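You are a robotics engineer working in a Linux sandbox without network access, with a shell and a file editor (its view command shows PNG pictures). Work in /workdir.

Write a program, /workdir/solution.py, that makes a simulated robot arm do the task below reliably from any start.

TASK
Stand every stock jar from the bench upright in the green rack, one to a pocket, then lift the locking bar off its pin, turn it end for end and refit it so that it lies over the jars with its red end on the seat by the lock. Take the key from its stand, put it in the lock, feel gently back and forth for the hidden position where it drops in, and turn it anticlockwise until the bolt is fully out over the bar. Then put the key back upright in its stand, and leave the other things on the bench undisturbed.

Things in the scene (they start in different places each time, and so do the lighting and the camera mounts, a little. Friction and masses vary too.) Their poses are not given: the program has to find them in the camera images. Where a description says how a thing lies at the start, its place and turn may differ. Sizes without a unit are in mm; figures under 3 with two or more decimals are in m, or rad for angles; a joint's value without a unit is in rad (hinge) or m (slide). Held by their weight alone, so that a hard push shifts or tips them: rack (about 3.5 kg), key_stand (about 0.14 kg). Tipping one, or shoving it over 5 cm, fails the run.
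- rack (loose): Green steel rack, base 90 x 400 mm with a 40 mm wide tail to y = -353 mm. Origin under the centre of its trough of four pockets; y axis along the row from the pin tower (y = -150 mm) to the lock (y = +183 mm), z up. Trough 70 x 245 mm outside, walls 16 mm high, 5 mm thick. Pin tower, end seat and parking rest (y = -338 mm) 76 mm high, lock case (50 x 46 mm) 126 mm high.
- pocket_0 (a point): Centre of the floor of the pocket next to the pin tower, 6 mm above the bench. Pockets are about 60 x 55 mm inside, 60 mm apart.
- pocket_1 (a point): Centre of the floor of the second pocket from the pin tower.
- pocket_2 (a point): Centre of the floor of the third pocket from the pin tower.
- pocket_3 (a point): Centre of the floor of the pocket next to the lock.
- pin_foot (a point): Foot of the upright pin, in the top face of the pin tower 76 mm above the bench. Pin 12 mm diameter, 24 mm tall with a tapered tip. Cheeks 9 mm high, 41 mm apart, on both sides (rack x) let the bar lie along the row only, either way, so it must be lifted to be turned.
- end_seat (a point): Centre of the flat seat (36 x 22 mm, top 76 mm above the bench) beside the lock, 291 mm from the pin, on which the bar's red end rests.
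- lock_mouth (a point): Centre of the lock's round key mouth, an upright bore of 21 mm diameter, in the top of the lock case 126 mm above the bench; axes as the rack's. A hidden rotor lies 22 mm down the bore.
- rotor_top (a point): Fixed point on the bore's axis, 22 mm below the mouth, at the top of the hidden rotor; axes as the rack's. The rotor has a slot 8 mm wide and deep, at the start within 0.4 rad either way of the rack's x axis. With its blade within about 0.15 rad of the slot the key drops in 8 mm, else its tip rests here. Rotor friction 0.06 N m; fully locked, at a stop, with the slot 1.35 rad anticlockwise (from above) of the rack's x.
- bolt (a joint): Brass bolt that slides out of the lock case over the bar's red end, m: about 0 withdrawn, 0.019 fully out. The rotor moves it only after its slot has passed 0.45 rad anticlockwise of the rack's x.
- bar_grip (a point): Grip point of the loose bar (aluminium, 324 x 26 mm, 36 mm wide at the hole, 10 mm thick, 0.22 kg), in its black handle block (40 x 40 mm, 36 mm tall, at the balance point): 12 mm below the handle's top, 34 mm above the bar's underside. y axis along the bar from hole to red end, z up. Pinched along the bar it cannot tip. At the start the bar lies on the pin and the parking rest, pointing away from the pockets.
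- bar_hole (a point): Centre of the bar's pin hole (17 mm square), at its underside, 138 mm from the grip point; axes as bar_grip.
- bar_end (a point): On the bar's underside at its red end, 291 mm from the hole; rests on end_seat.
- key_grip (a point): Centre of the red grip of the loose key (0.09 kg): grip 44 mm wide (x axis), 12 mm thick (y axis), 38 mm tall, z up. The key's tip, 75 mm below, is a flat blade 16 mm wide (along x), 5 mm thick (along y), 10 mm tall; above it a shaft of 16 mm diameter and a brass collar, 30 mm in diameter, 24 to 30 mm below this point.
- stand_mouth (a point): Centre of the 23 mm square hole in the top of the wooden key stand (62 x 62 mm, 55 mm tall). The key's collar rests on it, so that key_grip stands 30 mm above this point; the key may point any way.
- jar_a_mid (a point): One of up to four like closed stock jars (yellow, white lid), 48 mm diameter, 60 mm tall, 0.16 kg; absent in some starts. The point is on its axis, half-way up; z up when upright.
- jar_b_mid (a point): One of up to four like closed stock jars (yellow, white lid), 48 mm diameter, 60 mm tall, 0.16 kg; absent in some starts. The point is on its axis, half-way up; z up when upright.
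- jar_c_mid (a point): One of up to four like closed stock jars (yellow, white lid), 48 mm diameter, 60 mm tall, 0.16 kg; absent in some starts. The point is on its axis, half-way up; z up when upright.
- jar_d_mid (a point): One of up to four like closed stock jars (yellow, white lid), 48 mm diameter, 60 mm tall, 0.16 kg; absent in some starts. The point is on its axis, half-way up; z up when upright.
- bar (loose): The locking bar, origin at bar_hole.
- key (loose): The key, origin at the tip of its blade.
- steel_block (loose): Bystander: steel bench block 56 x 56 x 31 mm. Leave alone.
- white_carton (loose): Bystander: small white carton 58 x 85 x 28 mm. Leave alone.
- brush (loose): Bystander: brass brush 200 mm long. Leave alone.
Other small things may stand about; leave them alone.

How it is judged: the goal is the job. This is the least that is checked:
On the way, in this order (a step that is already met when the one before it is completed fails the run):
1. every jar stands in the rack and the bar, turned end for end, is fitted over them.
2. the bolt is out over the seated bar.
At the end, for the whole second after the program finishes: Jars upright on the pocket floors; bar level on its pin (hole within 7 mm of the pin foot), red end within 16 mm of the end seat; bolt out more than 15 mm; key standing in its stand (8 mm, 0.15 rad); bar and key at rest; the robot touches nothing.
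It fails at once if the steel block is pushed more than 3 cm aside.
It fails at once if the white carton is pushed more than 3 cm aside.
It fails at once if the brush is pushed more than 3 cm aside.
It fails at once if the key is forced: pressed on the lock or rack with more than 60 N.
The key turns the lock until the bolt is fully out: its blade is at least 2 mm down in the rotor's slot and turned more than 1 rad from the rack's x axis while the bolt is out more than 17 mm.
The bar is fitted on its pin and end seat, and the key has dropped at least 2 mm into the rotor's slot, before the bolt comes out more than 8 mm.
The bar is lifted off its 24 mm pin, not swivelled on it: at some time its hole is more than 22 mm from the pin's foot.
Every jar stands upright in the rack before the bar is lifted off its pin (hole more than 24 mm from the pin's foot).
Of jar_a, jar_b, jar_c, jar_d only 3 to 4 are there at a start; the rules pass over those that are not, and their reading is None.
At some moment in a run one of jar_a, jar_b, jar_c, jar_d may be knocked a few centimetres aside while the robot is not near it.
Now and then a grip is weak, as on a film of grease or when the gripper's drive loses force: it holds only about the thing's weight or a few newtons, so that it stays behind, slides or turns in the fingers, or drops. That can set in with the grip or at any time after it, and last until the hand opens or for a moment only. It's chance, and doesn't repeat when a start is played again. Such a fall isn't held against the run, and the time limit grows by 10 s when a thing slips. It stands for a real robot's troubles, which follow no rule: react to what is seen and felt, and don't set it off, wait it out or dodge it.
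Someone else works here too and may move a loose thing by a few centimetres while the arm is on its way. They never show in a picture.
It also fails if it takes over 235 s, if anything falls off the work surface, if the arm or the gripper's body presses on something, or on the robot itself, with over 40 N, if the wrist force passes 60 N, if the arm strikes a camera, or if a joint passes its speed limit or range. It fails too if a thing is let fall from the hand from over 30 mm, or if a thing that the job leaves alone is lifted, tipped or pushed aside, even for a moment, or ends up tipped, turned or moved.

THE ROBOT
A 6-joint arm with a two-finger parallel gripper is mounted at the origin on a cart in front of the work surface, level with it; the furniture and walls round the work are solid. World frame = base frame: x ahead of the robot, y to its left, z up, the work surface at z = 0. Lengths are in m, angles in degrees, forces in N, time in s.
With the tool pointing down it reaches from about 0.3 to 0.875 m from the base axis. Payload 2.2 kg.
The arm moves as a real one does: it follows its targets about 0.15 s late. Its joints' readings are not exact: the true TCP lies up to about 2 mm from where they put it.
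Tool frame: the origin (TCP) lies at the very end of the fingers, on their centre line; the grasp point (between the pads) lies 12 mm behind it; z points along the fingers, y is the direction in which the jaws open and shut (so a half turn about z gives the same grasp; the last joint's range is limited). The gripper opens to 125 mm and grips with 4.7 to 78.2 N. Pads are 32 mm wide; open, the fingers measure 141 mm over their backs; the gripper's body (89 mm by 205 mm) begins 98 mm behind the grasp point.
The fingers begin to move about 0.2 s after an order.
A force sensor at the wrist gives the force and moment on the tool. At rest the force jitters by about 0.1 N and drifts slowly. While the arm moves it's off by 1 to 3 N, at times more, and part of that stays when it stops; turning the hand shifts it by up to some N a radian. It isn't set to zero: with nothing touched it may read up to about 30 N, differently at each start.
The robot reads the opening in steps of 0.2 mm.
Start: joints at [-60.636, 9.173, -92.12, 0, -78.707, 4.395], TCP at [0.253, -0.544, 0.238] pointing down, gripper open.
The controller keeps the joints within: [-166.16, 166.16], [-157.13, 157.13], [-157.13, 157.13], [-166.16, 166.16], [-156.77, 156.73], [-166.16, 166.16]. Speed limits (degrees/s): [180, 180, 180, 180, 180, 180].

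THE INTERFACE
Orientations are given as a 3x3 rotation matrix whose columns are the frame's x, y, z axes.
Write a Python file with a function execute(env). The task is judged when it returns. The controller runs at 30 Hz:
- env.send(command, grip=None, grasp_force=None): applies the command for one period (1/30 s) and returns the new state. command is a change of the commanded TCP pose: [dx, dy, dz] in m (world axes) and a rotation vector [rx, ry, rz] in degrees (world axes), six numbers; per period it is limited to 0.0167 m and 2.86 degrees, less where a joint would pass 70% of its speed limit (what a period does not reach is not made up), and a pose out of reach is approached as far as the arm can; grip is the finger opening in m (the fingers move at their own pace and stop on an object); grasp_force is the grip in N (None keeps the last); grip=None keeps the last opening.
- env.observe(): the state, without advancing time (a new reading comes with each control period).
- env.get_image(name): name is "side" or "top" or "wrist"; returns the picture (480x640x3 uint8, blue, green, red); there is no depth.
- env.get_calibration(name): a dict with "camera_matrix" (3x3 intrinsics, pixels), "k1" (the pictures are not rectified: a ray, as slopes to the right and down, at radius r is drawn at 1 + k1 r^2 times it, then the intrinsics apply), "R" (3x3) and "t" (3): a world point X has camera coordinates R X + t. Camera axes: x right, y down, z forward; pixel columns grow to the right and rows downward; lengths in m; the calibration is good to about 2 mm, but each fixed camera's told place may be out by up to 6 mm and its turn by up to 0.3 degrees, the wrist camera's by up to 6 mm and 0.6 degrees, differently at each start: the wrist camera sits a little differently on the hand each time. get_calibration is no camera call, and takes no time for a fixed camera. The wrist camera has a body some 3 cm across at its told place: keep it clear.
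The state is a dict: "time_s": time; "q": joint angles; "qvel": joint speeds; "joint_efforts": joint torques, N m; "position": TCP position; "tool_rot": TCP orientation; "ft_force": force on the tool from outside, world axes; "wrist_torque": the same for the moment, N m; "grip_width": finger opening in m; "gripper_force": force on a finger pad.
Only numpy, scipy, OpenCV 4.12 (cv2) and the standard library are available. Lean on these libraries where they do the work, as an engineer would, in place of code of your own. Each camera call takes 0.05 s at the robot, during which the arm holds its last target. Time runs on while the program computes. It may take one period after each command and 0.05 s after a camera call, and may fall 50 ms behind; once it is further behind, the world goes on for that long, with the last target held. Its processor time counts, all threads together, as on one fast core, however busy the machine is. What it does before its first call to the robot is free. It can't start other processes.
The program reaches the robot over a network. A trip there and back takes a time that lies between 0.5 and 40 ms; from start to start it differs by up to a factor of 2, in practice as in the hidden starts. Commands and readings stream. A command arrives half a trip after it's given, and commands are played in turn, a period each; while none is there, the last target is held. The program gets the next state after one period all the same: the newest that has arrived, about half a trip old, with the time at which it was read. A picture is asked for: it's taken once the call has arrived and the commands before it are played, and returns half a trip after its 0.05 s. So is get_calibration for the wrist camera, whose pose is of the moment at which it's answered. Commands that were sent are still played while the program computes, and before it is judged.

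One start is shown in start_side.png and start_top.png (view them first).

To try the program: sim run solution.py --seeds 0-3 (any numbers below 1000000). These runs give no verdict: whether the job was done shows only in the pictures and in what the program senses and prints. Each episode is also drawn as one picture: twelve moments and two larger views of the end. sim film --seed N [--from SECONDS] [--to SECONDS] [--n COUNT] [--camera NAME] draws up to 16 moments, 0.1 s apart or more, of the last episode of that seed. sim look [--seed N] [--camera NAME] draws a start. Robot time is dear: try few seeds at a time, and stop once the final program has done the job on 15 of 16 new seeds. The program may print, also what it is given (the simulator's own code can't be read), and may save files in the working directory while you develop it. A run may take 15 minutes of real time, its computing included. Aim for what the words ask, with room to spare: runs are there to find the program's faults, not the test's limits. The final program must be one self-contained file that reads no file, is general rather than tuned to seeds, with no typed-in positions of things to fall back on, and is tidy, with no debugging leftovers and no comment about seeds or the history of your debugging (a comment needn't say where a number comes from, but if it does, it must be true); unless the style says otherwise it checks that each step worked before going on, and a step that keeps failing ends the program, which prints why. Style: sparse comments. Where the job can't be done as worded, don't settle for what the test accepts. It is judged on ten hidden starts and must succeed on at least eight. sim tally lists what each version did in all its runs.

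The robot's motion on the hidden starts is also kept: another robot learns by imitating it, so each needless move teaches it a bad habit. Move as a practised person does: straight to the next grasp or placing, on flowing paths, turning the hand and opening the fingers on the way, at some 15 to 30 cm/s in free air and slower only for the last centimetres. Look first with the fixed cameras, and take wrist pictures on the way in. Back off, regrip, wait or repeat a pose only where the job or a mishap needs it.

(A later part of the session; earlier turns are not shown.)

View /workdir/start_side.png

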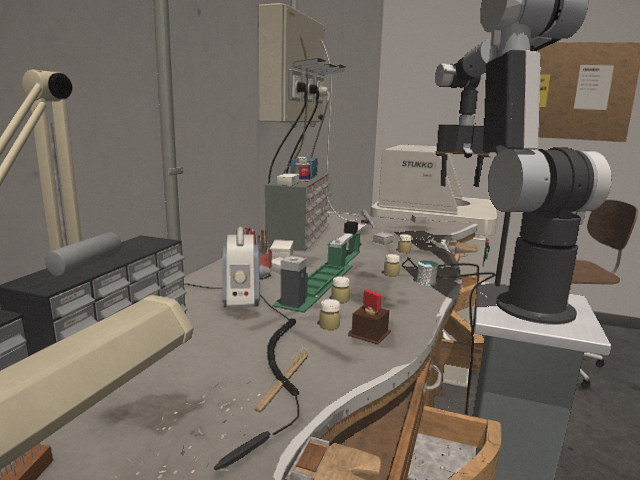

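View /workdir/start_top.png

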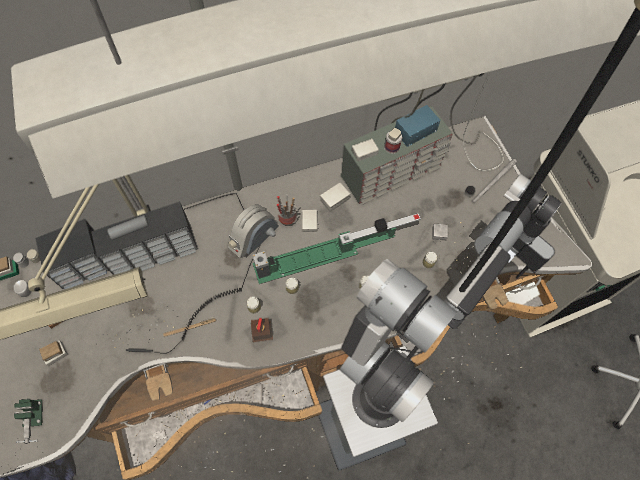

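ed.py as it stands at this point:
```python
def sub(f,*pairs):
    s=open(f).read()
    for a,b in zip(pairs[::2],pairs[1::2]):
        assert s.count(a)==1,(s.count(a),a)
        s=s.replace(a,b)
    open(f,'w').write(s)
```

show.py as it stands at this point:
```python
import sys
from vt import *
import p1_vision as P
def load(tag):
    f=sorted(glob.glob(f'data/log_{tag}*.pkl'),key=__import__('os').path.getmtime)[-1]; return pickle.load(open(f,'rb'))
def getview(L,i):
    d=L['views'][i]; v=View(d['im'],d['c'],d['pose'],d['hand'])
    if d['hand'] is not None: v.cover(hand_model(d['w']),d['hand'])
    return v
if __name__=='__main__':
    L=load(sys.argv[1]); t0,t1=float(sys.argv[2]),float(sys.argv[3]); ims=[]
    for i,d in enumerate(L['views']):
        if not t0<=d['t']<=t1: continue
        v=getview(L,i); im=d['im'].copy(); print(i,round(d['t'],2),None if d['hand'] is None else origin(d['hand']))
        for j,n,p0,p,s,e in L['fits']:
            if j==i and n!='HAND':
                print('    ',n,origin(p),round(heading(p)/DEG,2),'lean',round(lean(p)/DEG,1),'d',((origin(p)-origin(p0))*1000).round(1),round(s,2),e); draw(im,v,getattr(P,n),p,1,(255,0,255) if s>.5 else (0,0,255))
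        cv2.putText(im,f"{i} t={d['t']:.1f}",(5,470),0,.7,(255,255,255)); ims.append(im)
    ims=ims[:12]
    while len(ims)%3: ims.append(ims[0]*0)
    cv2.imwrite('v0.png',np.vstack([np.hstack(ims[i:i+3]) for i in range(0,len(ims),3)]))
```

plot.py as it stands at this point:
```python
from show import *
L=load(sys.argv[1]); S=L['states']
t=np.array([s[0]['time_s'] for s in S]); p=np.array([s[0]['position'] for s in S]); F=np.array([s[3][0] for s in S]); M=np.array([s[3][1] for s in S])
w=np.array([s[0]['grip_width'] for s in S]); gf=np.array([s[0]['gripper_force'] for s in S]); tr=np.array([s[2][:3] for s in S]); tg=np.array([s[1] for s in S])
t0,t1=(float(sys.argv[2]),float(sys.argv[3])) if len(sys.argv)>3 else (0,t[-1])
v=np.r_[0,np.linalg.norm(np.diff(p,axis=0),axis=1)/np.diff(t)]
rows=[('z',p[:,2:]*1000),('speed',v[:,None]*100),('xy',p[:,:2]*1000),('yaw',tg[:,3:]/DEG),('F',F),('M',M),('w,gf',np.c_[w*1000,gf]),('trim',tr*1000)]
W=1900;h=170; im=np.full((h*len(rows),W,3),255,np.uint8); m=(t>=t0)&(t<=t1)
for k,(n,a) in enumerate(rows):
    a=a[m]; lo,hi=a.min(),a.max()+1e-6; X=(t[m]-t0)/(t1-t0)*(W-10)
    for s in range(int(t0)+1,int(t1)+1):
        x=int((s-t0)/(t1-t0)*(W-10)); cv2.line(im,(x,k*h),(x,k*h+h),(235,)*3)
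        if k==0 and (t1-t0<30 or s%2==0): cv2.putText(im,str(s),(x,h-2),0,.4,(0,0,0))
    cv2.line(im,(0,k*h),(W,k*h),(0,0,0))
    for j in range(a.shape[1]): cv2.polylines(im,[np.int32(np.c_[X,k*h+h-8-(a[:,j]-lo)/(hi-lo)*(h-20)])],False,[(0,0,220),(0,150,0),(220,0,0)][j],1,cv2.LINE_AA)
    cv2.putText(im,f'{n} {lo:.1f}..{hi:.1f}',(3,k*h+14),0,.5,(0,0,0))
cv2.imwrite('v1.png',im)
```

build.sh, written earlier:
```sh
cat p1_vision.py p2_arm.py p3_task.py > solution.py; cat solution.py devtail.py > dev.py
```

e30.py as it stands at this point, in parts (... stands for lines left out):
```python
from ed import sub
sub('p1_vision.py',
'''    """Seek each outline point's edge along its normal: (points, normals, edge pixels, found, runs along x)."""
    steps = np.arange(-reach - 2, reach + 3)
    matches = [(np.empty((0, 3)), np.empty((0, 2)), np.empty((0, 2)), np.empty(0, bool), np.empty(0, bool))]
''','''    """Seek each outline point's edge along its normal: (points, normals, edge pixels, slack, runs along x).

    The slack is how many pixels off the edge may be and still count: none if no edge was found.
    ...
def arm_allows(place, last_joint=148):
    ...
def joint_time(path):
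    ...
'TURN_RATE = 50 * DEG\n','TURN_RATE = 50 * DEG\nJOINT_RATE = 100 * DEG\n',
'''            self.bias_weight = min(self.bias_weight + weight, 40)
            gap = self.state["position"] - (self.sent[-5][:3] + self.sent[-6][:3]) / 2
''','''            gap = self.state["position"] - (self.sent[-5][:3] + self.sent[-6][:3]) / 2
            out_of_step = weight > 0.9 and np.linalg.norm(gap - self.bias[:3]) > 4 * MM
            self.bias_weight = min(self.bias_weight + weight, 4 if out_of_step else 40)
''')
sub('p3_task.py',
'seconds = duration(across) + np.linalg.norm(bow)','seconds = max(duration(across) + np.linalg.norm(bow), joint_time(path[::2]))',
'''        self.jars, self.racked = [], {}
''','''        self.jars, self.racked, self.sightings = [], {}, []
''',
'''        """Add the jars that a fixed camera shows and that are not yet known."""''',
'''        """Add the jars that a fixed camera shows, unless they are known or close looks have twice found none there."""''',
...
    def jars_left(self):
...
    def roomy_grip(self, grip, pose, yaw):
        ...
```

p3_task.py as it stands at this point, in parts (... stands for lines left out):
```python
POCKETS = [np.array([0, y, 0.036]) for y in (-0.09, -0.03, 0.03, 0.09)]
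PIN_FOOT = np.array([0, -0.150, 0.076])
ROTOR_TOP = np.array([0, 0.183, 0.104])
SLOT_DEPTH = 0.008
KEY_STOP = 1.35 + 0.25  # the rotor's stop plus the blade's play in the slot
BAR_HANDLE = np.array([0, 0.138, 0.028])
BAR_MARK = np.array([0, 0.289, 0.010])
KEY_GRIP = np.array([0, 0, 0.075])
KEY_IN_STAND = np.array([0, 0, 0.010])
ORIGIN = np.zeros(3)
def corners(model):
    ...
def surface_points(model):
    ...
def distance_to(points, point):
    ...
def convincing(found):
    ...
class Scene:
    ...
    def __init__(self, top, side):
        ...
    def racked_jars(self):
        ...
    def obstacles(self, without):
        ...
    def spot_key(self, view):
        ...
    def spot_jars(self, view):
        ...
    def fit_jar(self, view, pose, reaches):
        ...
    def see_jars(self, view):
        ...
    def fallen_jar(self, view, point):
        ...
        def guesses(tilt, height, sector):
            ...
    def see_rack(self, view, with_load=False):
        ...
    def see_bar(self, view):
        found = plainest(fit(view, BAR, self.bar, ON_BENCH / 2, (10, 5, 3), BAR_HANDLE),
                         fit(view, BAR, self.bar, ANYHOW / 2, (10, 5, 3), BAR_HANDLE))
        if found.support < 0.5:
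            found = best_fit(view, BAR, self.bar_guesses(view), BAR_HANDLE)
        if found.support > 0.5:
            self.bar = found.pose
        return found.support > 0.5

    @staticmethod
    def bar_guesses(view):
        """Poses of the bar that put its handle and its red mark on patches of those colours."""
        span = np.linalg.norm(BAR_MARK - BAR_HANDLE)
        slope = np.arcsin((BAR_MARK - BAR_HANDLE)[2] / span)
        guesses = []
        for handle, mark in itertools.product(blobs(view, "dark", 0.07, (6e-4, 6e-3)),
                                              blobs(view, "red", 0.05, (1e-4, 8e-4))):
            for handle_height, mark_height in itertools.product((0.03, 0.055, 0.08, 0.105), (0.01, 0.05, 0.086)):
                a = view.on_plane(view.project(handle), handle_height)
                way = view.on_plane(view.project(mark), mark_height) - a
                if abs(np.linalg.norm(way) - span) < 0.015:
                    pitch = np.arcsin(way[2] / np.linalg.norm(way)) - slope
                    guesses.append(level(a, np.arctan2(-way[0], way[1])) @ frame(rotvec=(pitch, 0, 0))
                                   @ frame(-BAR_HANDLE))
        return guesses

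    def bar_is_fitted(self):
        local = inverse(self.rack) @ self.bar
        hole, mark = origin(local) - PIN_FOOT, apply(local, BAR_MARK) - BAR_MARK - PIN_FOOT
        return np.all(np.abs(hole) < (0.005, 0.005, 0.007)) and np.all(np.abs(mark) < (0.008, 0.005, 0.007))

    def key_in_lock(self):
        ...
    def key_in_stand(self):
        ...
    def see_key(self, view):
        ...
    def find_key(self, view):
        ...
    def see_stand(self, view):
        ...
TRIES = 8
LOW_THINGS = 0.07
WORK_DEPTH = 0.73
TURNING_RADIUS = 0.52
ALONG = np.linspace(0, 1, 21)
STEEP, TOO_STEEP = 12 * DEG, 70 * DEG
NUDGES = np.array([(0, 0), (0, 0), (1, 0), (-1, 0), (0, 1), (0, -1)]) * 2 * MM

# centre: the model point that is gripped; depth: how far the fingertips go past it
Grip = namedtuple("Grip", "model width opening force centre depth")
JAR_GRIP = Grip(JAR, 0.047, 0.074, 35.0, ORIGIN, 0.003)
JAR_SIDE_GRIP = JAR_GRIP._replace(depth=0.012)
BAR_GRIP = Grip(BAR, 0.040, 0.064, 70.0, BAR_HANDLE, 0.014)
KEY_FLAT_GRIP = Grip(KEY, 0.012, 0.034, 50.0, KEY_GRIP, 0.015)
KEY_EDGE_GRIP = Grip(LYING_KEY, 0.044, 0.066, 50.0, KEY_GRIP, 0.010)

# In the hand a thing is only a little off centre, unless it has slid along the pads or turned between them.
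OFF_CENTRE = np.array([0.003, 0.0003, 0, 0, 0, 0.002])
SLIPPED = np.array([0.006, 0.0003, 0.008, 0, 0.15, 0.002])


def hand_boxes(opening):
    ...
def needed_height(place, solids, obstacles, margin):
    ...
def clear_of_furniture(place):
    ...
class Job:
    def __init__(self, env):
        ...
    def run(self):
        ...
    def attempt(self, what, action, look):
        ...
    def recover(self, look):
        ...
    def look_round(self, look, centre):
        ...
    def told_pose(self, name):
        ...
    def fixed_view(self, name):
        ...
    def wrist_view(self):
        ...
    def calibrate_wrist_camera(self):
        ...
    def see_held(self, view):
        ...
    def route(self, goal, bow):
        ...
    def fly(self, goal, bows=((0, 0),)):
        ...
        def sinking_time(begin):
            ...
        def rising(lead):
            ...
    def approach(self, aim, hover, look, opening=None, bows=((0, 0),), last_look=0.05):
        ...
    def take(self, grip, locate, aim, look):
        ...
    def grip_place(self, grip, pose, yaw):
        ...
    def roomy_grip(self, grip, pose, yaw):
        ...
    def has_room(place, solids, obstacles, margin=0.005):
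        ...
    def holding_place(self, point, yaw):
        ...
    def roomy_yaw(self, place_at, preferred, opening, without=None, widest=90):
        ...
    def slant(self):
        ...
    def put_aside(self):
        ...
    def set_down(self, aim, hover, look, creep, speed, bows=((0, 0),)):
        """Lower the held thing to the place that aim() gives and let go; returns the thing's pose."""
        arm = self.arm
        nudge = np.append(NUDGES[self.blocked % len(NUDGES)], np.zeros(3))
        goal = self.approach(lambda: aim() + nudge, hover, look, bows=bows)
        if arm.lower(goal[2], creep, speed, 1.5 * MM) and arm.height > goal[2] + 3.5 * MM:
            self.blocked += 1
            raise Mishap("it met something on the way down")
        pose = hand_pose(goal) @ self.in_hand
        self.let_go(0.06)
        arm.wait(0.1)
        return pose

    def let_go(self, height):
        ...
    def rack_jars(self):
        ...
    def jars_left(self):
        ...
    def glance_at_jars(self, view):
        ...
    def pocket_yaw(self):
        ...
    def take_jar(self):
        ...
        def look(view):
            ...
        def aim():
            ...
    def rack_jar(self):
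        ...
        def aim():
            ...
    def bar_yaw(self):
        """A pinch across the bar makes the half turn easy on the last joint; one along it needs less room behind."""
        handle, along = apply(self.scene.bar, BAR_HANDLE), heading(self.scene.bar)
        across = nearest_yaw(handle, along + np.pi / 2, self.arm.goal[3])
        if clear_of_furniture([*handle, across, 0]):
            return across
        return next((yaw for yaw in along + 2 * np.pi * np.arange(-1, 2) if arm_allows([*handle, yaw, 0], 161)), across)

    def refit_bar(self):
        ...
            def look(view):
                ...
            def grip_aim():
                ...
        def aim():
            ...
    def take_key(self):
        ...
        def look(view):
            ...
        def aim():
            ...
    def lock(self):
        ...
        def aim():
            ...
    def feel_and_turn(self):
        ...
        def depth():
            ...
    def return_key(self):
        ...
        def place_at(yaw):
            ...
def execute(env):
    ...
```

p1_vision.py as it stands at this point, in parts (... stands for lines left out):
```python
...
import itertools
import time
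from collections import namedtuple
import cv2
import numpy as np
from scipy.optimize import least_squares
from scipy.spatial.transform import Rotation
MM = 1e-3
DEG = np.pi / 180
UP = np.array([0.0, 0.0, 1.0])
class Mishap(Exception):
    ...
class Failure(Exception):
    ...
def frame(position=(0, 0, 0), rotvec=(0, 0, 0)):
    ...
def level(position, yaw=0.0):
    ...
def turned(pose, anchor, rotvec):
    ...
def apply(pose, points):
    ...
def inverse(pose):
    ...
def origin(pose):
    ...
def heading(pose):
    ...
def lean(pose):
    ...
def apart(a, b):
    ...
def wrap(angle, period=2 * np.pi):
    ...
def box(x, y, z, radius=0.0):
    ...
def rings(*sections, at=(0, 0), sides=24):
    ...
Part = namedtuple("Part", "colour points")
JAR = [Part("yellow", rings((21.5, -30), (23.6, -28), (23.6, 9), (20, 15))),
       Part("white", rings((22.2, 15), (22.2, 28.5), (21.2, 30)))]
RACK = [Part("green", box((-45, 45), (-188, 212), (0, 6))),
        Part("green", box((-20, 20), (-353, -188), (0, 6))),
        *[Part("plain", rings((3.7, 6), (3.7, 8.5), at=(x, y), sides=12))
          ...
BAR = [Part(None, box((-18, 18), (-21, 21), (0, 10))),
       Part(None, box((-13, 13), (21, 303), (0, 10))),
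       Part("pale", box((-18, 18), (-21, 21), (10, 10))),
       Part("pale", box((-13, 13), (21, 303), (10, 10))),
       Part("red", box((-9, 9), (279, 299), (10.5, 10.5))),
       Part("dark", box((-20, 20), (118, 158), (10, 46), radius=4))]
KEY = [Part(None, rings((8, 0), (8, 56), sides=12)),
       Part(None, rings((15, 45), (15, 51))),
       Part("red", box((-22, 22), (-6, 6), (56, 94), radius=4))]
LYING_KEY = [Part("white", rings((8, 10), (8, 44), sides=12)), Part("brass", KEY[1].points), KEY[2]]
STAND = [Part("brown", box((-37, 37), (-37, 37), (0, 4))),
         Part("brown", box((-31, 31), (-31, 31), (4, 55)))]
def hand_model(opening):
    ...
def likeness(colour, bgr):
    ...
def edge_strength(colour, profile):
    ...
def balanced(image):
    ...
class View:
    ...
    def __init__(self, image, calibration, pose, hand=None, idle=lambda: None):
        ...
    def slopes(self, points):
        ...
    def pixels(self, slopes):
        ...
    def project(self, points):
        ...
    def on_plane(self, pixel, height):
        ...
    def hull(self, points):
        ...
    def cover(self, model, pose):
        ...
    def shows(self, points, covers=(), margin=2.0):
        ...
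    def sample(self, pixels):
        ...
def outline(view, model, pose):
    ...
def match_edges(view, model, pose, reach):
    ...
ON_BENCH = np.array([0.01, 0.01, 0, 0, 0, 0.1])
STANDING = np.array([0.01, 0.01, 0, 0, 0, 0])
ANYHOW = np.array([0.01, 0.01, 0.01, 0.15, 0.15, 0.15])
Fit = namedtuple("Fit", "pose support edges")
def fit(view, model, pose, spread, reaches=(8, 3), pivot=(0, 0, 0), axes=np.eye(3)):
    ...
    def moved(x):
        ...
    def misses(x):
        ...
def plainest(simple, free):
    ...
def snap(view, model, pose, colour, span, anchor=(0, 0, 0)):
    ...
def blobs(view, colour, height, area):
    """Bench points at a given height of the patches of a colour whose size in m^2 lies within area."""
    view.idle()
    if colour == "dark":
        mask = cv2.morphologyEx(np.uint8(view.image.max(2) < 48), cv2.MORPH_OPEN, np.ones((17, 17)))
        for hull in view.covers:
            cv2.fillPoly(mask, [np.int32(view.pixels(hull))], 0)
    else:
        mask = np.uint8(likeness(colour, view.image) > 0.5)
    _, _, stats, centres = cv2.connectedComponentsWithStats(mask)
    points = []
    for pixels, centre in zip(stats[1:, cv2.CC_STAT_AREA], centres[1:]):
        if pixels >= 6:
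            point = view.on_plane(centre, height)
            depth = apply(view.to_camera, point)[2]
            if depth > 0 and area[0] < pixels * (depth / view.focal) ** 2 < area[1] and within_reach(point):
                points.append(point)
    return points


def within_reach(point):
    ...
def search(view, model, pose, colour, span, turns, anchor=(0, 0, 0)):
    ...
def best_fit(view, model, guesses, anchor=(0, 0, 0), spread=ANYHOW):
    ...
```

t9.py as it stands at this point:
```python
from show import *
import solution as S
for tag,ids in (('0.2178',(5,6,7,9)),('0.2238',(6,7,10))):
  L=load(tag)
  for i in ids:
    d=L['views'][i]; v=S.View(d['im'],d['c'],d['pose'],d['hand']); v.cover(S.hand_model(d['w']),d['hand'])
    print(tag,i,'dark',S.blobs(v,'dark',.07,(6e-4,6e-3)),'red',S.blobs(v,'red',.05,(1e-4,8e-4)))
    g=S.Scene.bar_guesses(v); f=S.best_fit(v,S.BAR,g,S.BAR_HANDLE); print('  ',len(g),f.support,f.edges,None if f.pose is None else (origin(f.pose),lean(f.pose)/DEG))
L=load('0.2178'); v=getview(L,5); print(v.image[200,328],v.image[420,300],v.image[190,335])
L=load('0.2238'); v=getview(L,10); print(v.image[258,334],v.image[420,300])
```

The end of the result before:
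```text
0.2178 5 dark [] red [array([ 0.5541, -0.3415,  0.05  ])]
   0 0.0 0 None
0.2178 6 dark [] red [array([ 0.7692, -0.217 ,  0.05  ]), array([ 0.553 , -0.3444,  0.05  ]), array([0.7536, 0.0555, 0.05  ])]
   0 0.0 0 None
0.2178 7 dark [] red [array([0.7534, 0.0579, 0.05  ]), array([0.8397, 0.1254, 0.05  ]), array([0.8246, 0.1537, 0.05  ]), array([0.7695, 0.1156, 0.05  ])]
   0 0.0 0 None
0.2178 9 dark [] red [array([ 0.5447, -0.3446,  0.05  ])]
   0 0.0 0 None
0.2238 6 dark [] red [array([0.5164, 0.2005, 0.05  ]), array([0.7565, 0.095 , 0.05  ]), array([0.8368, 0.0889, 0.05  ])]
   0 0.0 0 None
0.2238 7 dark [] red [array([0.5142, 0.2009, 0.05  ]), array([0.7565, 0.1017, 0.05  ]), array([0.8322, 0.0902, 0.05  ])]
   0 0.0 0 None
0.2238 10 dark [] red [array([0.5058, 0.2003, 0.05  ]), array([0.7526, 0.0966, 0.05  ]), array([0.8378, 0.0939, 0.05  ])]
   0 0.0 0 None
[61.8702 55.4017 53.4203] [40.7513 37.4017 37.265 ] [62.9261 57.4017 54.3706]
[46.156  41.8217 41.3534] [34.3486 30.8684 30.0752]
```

```bash
cd /workdir && cat > e31.py <<'E'
from ed import sub
import re
s=open('p3_task.py').read()
a=s.index('        """Poses of the bar that put its handle and its red mark'); b=s.index('    def bar_is_fitted')
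s=s[:a]+'''        """Poses of the bar, swung about each red patch, that lay its strip on pale pixels and its handle on dark ones."""
        strip = [(0, y, 0.01) for y in (0.03, 0.06, 0.09, 0.18, 0.22, 0.26)]
        probes = np.vstack([strip, box((-11, 11), (127, 149), (40, 46))]) - BAR_MARK
        slopes_and_yaws = list(itertools.product((-14, 0, 14), range(0, 360, 3)))
        turns = Rotation.from_euler("xz", slopes_and_yaws, degrees=True)
        guesses = []
        for patch in blobs(view, "red", 0.05, (1e-4, 8e-4)):
            for height in (0.01, 0.05, 0.086):
                mark = view.on_plane(view.project(patch), height)
                points = mark + probes @ turns.as_matrix().transpose(0, 2, 1)
                shown = view.shows(points.reshape(-1, 3)).reshape(len(turns), -1)
                pale = np.ma.array(likeness("pale", view.sample(view.project(points))), mask=~shown)
                contrast = (pale[:, :len(strip)].mean(1) - pale[:, len(strip):].mean(1)).filled(0)
                contrast[points[..., 2].min(1) < 0.003] = 0
                best = int(np.argmax(contrast))
                guesses.append((contrast[best], frame(mark, turns[best].as_rotvec()) @ frame(-BAR_MARK)))
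            view.idle()
        return [pose for contrast, pose in sorted(guesses, key=lambda guess: -guess[0])[:5] if contrast > 1]

'''+s[b:]
open('p3_task.py','w').write(s)
sub('p1_vision.py','''    if colour == "dark":
        mask = cv2.morphologyEx(np.uint8(view.image.max(2) < 48), cv2.MORPH_OPEN, np.ones((17, 17)))
        for hull in view.covers:
            cv2.fillPoly(mask, [np.int32(view.pixels(hull))], 0)
    else:
        mask = np.uint8(likeness(colour, view.image) > 0.5)
    _, _, stats, centres = cv2.connectedComponentsWithStats(mask)
''','''    _, _, stats, centres = cv2.connectedComponentsWithStats(np.uint8(likeness(colour, view.image) > 0.5))
''')
sub('p3_task.py','''        """A pinch across the bar makes the half turn easy on the last joint; one along it needs less room behind."""
        handle, along = apply(self.scene.bar, BAR_HANDLE), heading(self.scene.bar)
        across = nearest_yaw(handle, along + np.pi / 2, self.arm.goal[3])
        if clear_of_furniture([*handle, across, 0]):
            return across
        return next((yaw for yaw in along + 2 * np.pi * np.arange(-1, 2) if arm_allows([*handle, yaw, 0], 161)), across)
''','''        """A pinch across the bar makes the half turn easy on the last joint; one along it needs less room beside it."""
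        bar = self.scene.bar
        tips = apply(bar, BAR_HANDLE) - BAR_GRIP.depth * UP
        across = nearest_yaw(tips, heading(bar) + np.pi / 2, self.arm.goal[3])
        if self.has_room(np.array([*tips, across, 0]), hand_boxes(BAR_GRIP.opening), self.scene.obstacles(bar), 0.002):
            return across
        lengthwise = heading(bar) + 2 * np.pi * np.arange(-1, 2)
        return next((yaw for yaw in lengthwise if arm_allows([*tips, yaw, 0], 161)), across)
''')
E
python3 e31.py; sh build.sh; sed -i "s/'dark',S.blobs(v,'dark',.07,(6e-4,6e-3)),'red',S.blobs(v,'red',.05,(1e-4,8e-4))//; s/(5,6,7,9)/(5,6,7,8,9,10)/; s/(6,7,10)/(6,7,8,9,10)/" t9.py; python3 t9.py
```

```text
0.2178 5
   2 0.96 173 (array([ 0.5483, -0.0667, -0.0061]), np.float64(1.360063841412557))
0.2178 6
   5 1.0 171 (array([ 0.548 , -0.0667, -0.0014]), np.float64(0.038535656971772726))
0.2178 7
   5 0.2033898305084746 44 (array([ 0.6436, -0.0304,  0.0733]), np.float64(13.834145907864501))
0.2178 8
   5 1.0 71 (array([ 0.5493, -0.0652,  0.0111]), np.float64(5.474575745468703))
0.2178 9
   3 0.9841269841269841 198 (array([ 0.5481, -0.0668, -0.0002]), np.float64(0.5851465193257509))
0.2178 10
   5 0.2231404958677686 40 (array([0.5802, 0.2661, 0.0637]), np.float64(14.600670177474242))
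0.2238 6
   5 0.9887640449438202 124 (array([ 0.5367, -0.0835,  0.    ]), np.float64(1.125447325259383))
0.2238 7
   5 0.9795918367346939 156 (array([ 0.5366, -0.0841,  0.0008]), np.float64(0.8689082868158711))
0.2238 8
   5 0.9444444444444444 56 (array([ 0.5376, -0.0871,  0.0039]), np.float64(3.2813946585519975))
0.2238 9
   5 0.09523809523809523 14 (array([0.4837, 0.2073, 0.083 ]), np.float64(22.31843624231714))
0.2238 10
   5 0.9821428571428571 175 (array([ 0.5368, -0.0845,  0.0007]), np.float64(0.8130669084531064))
[61.8702 55.4017 53.4203] [40.7513 37.4017 37.265 ] [62.9261 57.4017 54.3706]
[46.156  41.8217 41.3534] [34.3486 30.8684 30.0752]
```

```bash
cd /workdir && cat > e32.py <<'E'
from ed import sub
sub('p3_task.py','''            found = best_fit(view, BAR, self.bar_guesses(view), BAR_HANDLE)
''','''            found = best_fit(view, BAR, self.bar_guesses(view), BAR_HANDLE)
            if found.support > 0.5:
                handle = view.on_plane(view.project(apply(found.pose, BAR_HANDLE)), BAR_HANDLE[2])
                on_bench = level(handle, heading(found.pose)) @ frame(-BAR_HANDLE)
                found = plainest(fit(view, BAR, on_bench, ON_BENCH, (10, 5, 3), BAR_HANDLE), found)
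''')
E
python3 e32.py; sh build.sh; sim run drop.py --seeds 21-24 2>&1 | tail -60
```

```text
seed 21: ran (16.03 s, 0.39 s of it while the program computed)
  peaks (forces smoothed over 0.04 s; joint_speed as a share of its limit): {'wrist_N': 4.63, 'joint_speed': 0.34}
  printed:
    drop BAR_GRIP 1 0.7
    [5.1] refitting the bar: it slipped from the fingers
    [14.7] done: jars racked, bar fitted, lock turned to its stop, key back in its stand
    jars {} bar [0.6 0.8 0. ] key [-0.  0. 10.]
    log 0.2178_0.5635
seed 22: ran (16.27 s, 0.38 s of it while the program computed)
  peaks (forces smoothed over 0.04 s; joint_speed as a share of its limit): {'wrist_N': 5.44, 'joint_speed': 0.36}
  printed:
    drop BAR_GRIP 1 3.0
    [7.6] refitting the bar: it slipped from the fingers
    [15.0] done: jars racked, bar fitted, lock turned to its stop, key back in its stand
    jars {} bar [0.6 0.3 0. ] key [-0.  0. 10.]
    log 0.2238_0.5576
seed 23: ran (16.25 s, 0.37 s of it while the program computed)
  peaks (forces smoothed over 0.04 s; joint_speed as a share of its limit): {'wrist_N': 5.55, 'joint_speed': 0.37}; upsets: ['jar_a was moved 27 mm at 2.1 s']
  printed:
    drop BAR_GRIP 1 1.08
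    [5.5] refitting the bar: it slipped from the fingers
    [14.9] done: jars racked, bar fitted, lock turned to its stop, key back in its stand
    jars {} bar [ 0.5 -0.2  0. ] key [ 3.8 -1.1 10. ]
    log 0.2061_0.5547
seed 24: ran (29.74 s, 0.52 s of it while the program computed)
  peaks (forces smoothed over 0.04 s; joint_speed as a share of its limit): {'wrist_N': 9.27, 'joint_speed': 0.36}; upsets: ['jar_a was moved 35 mm at 1.9 s', 'jar_b knocked at 25.7 s']
  printed:
    drop BAR_GRIP 1 1.32
    [6.4] refitting the bar: it slipped from the fingers
    [15.6] refitting the bar: it met something on the way down
    [17.8] refitting the bar: it met something on the way down
    [20.0] refitting the bar: it met something on the way down
    [22.2] refitting the bar: it met something on the way down
    [24.7] refitting the bar: it met something on the way down
    [26.3] refitting the bar: it met something on the way down
    [28.4] refitting the bar: it met something on the way down
    [28.4] stopped: refitting the bar failed 8 times; in the end, it met something on the way down
    jars {} bar None key [ 0.  0. 10.]
    log 0.2371_0.5858
seed 21 drawn, picture: /workdir/pics/film_46_21.png
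seed 22 drawn, picture: /workdir/pics/film_46_22.png
seed 23 drawn, picture: /workdir/pics/film_46_23.png
seed 24 drawn, picture: /workdir/pics/film_46_24.png
4 run
```

```bash
cd /workdir && python3 show.py 0.2371 6 18 | cut -c1-130; python3 plot.py 0.2371 6 20
```

View /workdir/v0.png

View /workdir/v1.png

```text
5 7.22 [ 0.5174 -0.0429  0.1652]
     BAR [ 0.3858 -0.0417  0.076 ] -101.65 lean 0.0 d [-6.3 -9.8  0. ] 0.02 8
     BAR [ 0.3985 -0.0326  0.1449] -104.64 lean 19.5 d [ 6.4 -0.6 68.9] 0.02 9
     BAR [ 0.4334 -0.0171  0.0014] -130.63 lean 1.9 d [ -12.9  -25.2 -108.8] 0.99 228
     BAR [ 0.4334 -0.0171  0.0014] -130.63 lean 1.9 d [-5.7 -1.4  1.4] 0.99 228
     BAR [ 0.4334 -0.0171  0.0014] -130.63 lean 1.9 d [  -6.1  -40.6 -144.8] 0.99 228
     BAR [ 0.4324 -0.017   0.    ] -130.9 lean 0.0 d [0.7 0.9 0. ] 0.67 200
6 9.78 [ 0.5361 -0.0984  0.1004]
     RACK [0.5986 0.1037 0.    ] 3.02 lean 0.0 d [-0.2 -0.1  0. ] 0.76 68
     BAR [ 0.4333 -0.0169  0.0014] -130.49 lean 1.9 d [-0.1  0.2  0. ] 0.92 205
     BAR [ 0.4331 -0.017   0.0016] -130.48 lean 1.5 d [-0.2  0.1  0.2] 0.91 205
7 10.16 [ 0.5382 -0.1052  0.0859]
     RACK [0.5986 0.1038 0.    ] 3.13 lean 0.0 d [-0.   0.2  0. ] 0.69 56
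     BAR [ 0.4334 -0.0168  0.0014] -130.49 lean 1.9 d [0.1 0.1 0. ] 0.99 238
     BAR [ 0.4332 -0.017   0.0016] -130.5 lean 1.5 d [-0.1 -0.1  0.2] 0.99 238
8 13.97 [0.5702 0.0669 0.1414]
     BAR [ 0.5388 -0.0649  0.127 ] -12.92 lean 0.2 d [0.7 2.4 0. ] 0.43 189
     BAR [ 0.5393 -0.0649  0.128 ] -12.92 lean 0.3 d [1.2 2.4 1.1] 0.71 206
     RACK [0.5991 0.1026 0.    ] 2.88 lean 0.0 d [ 0.5 -1.2  0. ] 0.99 170
9 14.46 [0.5976 0.0867 0.1326]
     BAR [ 0.6008 -0.0487  0.1192] 1.64 lean 0.3 d [-0.  0.  0.] 0.68 203
     BAR [ 0.6008 -0.0487  0.1192] 1.64 lean 0.2 d [-0.  0. -0.] 0.69 205
     RACK [0.599  0.1026 0.    ] 2.88 lean 0.0 d [-0.1  0.   0. ] 0.95 131
10 16.28 [0.6007 0.0879 0.1181]
     BAR [ 0.6069 -0.0474  0.1049] 2.92 lean 0.1 d [-0.  -0.1  0. ] 0.71 206
     BAR [ 0.6069 -0.0475  0.1049] 2.92 lean 0.1 d [-0.1 -0.1 -0. ] 0.71 205
     RACK [0.599  0.1024 0.    ] 2.89 lean 0.0 d [ 0.  -0.2  0. ] 0.89 126
11 16.63 [0.6001 0.0879 0.1239]
     BAR [ 0.6062 -0.0474  0.1107] 2.9 lean 0.0 d [ 0.  0. -0.] 0.69 205
     BAR [ 0.6062 -0.0474  0.1107] 2.9 lean 0.2 d [-0.  -0.  -0.1] 0.71 207
     RACK [0.5989 0.1024 0.    ] 2.89 lean 0.0 d [-0. -0.  0.] 0.94 125
```

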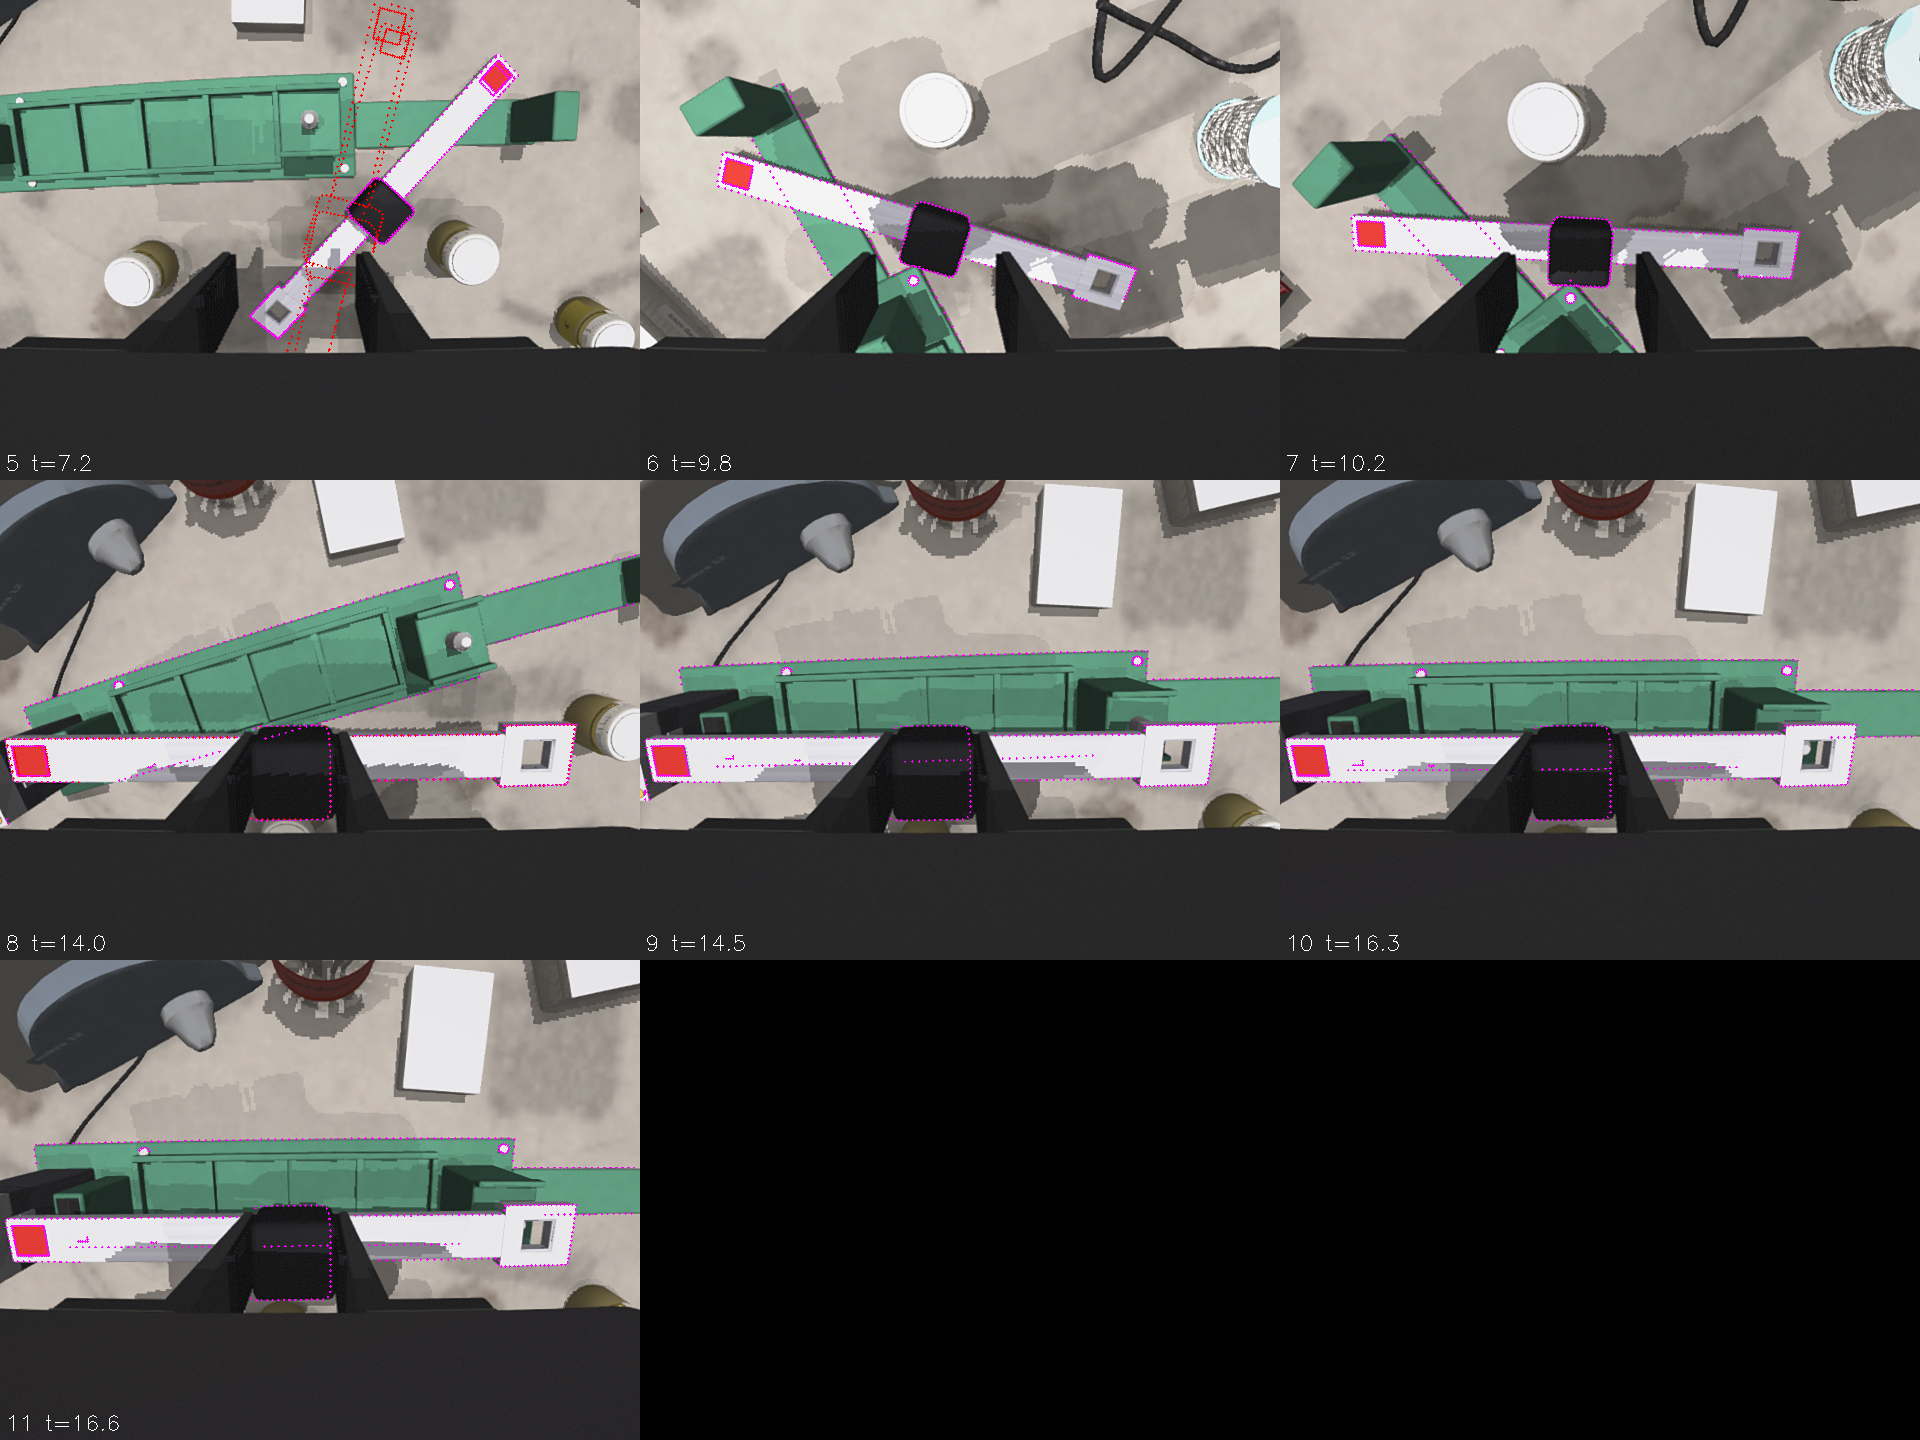

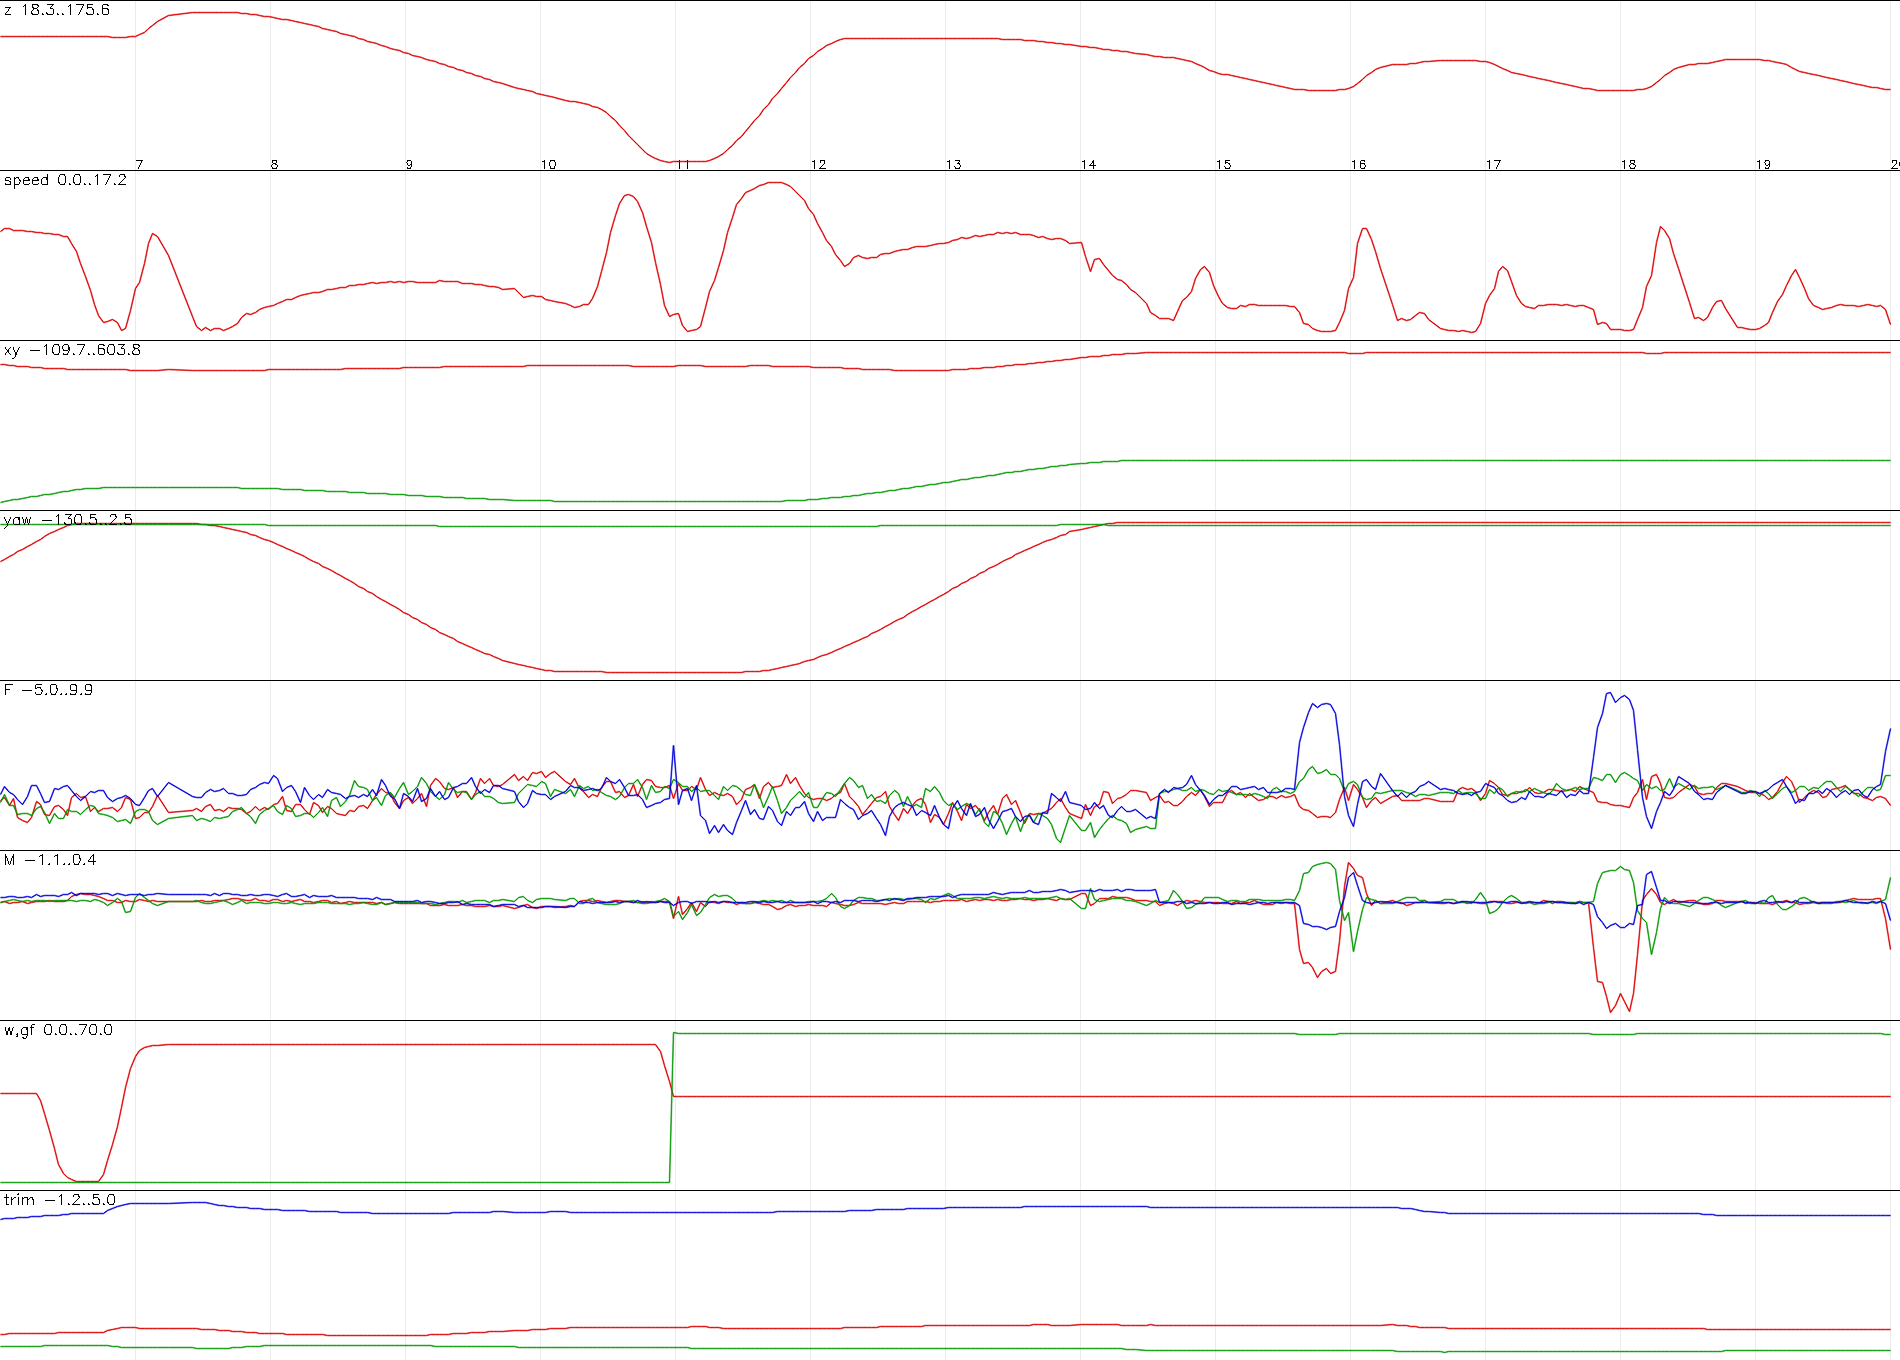

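```bash
cd /workdir && cat > e33.py <<'E'
from ed import sub
sub('p3_task.py','''# centre: the model point that is gripped; depth: how far the fingertips go past it
Grip = namedtuple("Grip", "model width opening force centre depth")
JAR_GRIP = Grip(JAR, 0.047, 0.074, 35.0, ORIGIN, 0.003)
''','''# centre: the model point that is gripped; depth: how far the fingertips go past it;
# slack: how early the thing may touch down and still count as home
Grip = namedtuple("Grip", "model width opening force centre depth slack")
JAR_GRIP = Grip(JAR, 0.047, 0.074, 35.0, ORIGIN, 0.003, 0.004)
''','BAR_HANDLE, 0.014)','BAR_HANDLE, 0.014, 0.008)','KEY_GRIP, 0.015)','KEY_GRIP, 0.015, 0.010)','KEY_GRIP, 0.010)','KEY_GRIP, 0.010, 0.010)',
'arm.height > goal[2] + 3.5 * MM:','arm.height > goal[2] + self.grip.slack:')
E
python3 e33.py; sh build.sh; sim run drop.py --seeds 24 2>&1 | tail -12;  echo '{"kind":"KEY_FLAT_GRIP","nth":[1],"delay":[0.1,1.6],"steps":"lk","salt":1,"cap":50}' > drop.json && sim run drop.py --seeds 25-28 2>&1 | tail -60
```

```text
seed 24: ran (17.96 s, 0.72 s of it while the program computed)
  peaks (forces smoothed over 0.04 s; joint_speed as a share of its limit): {'wrist_N': 5.87, 'joint_speed': 0.36}; upsets: ['jar_a was moved 35 mm at 2.0 s']
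  printed:
    drop BAR_GRIP 1 1.32
    [6.6] refitting the bar: it slipped from the fingers
    [16.7] done: jars racked, bar fitted, lock turned to its stop, key back in its stand
    jars {} bar [-1.1 -2.2  0. ] key [ 0.  0. 10.]
    log 0.2371_0.5858
seed 24 drawn, picture: /workdir/pics/film_47_24.png
1 run
seed 25: ran (10.22 s, 0.41 s of it while the program computed)
  peaks (forces smoothed over 0.04 s; joint_speed as a share of its limit): {'wrist_N': 2.4, 'joint_speed': 0.29}
  printed:
    drop KEY_FLAT_GRIP 1 1.54
    [8.0] turning the lock: it slipped from the fingers
    [8.9] stopped: a fallen thing lies where the hand has no room to grip it
    jars {} bar [0. 0. 0.] key [ 306.2 -265.9    6.5]
    log 0.2162_0.5638
seed 26: ran (41.9 s, 0.62 s of it while the program computed)
  peaks (forces smoothed over 0.04 s; joint_speed as a share of its limit): {'wrist_N': 2.37, 'joint_speed': 0.39}
  printed:
    drop KEY_FLAT_GRIP 1 0.75
    [7.7] turning the lock: it slipped from the fingers
    [20.3] turning the lock: the fingers did not close on it properly
    [38.8] turning the lock: the target is not to be seen where it was
    [40.5] stopped: a fallen thing lies where the hand has no room to grip it
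    jars {} bar [ 0. -0.  0.] key [ 16.2 -73.3  16.4]
    log 0.2149_0.5676
seed 27: ran (26.5 s, 0.81 s of it while the program computed)
  peaks (forces smoothed over 0.04 s; joint_speed as a share of its limit): {'wrist_N': 29.78, 'joint_speed': 0.4}; upsets: ['jar_a was moved 32 mm at 2.3 s']
  printed:
    drop KEY_FLAT_GRIP 1 1.58
    [8.1] turning the lock: it slipped from the fingers
    [8.8] turning the lock: the hand bumped into something
    [10.9] turning the lock: the target is not to be seen where it was
    [20.4] lock: drop_depth 0.006 depth 0.010196544973522473 reached 1.6957162703701627 sweeps 1
    [25.2] done: jars racked, bar fitted, lock turned to its stop, key back in its stand
    jars {} bar [-0. -0.  0.] key [-0.7 -0.6 10. ]
    log 0.2028_0.5740
seed 28: ran (22.74 s, 0.25 s of it while the program computed)
  peaks (forces smoothed over 0.04 s; joint_speed as a share of its limit): {'wrist_N': 7.26, 'joint_speed': 0.41}
  printed:
    drop KEY_FLAT_GRIP 1 0.44
    [6.9] turning the lock: it slipped from the fingers
    [16.0] lock: drop_depth 0.004633488403931681 depth 0.008654578865483195 reached 1.7004132295117884 sweeps 1
    [21.4] done: jars racked, bar fitted, lock turned to its stop, key back in its stand
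    jars {} bar [0. 0. 0.] key [ 0.4 -0.4 10. ]
    log 0.2351_0.5709
seed 25 drawn, picture: /workdir/pics/film_51_25.png
seed 26 drawn, picture: /workdir/pics/film_51_26.png
seed 27 drawn, picture: /workdir/pics/film_51_27.png
seed 28 drawn, picture: /workdir/pics/film_51_28.png
4 run
```

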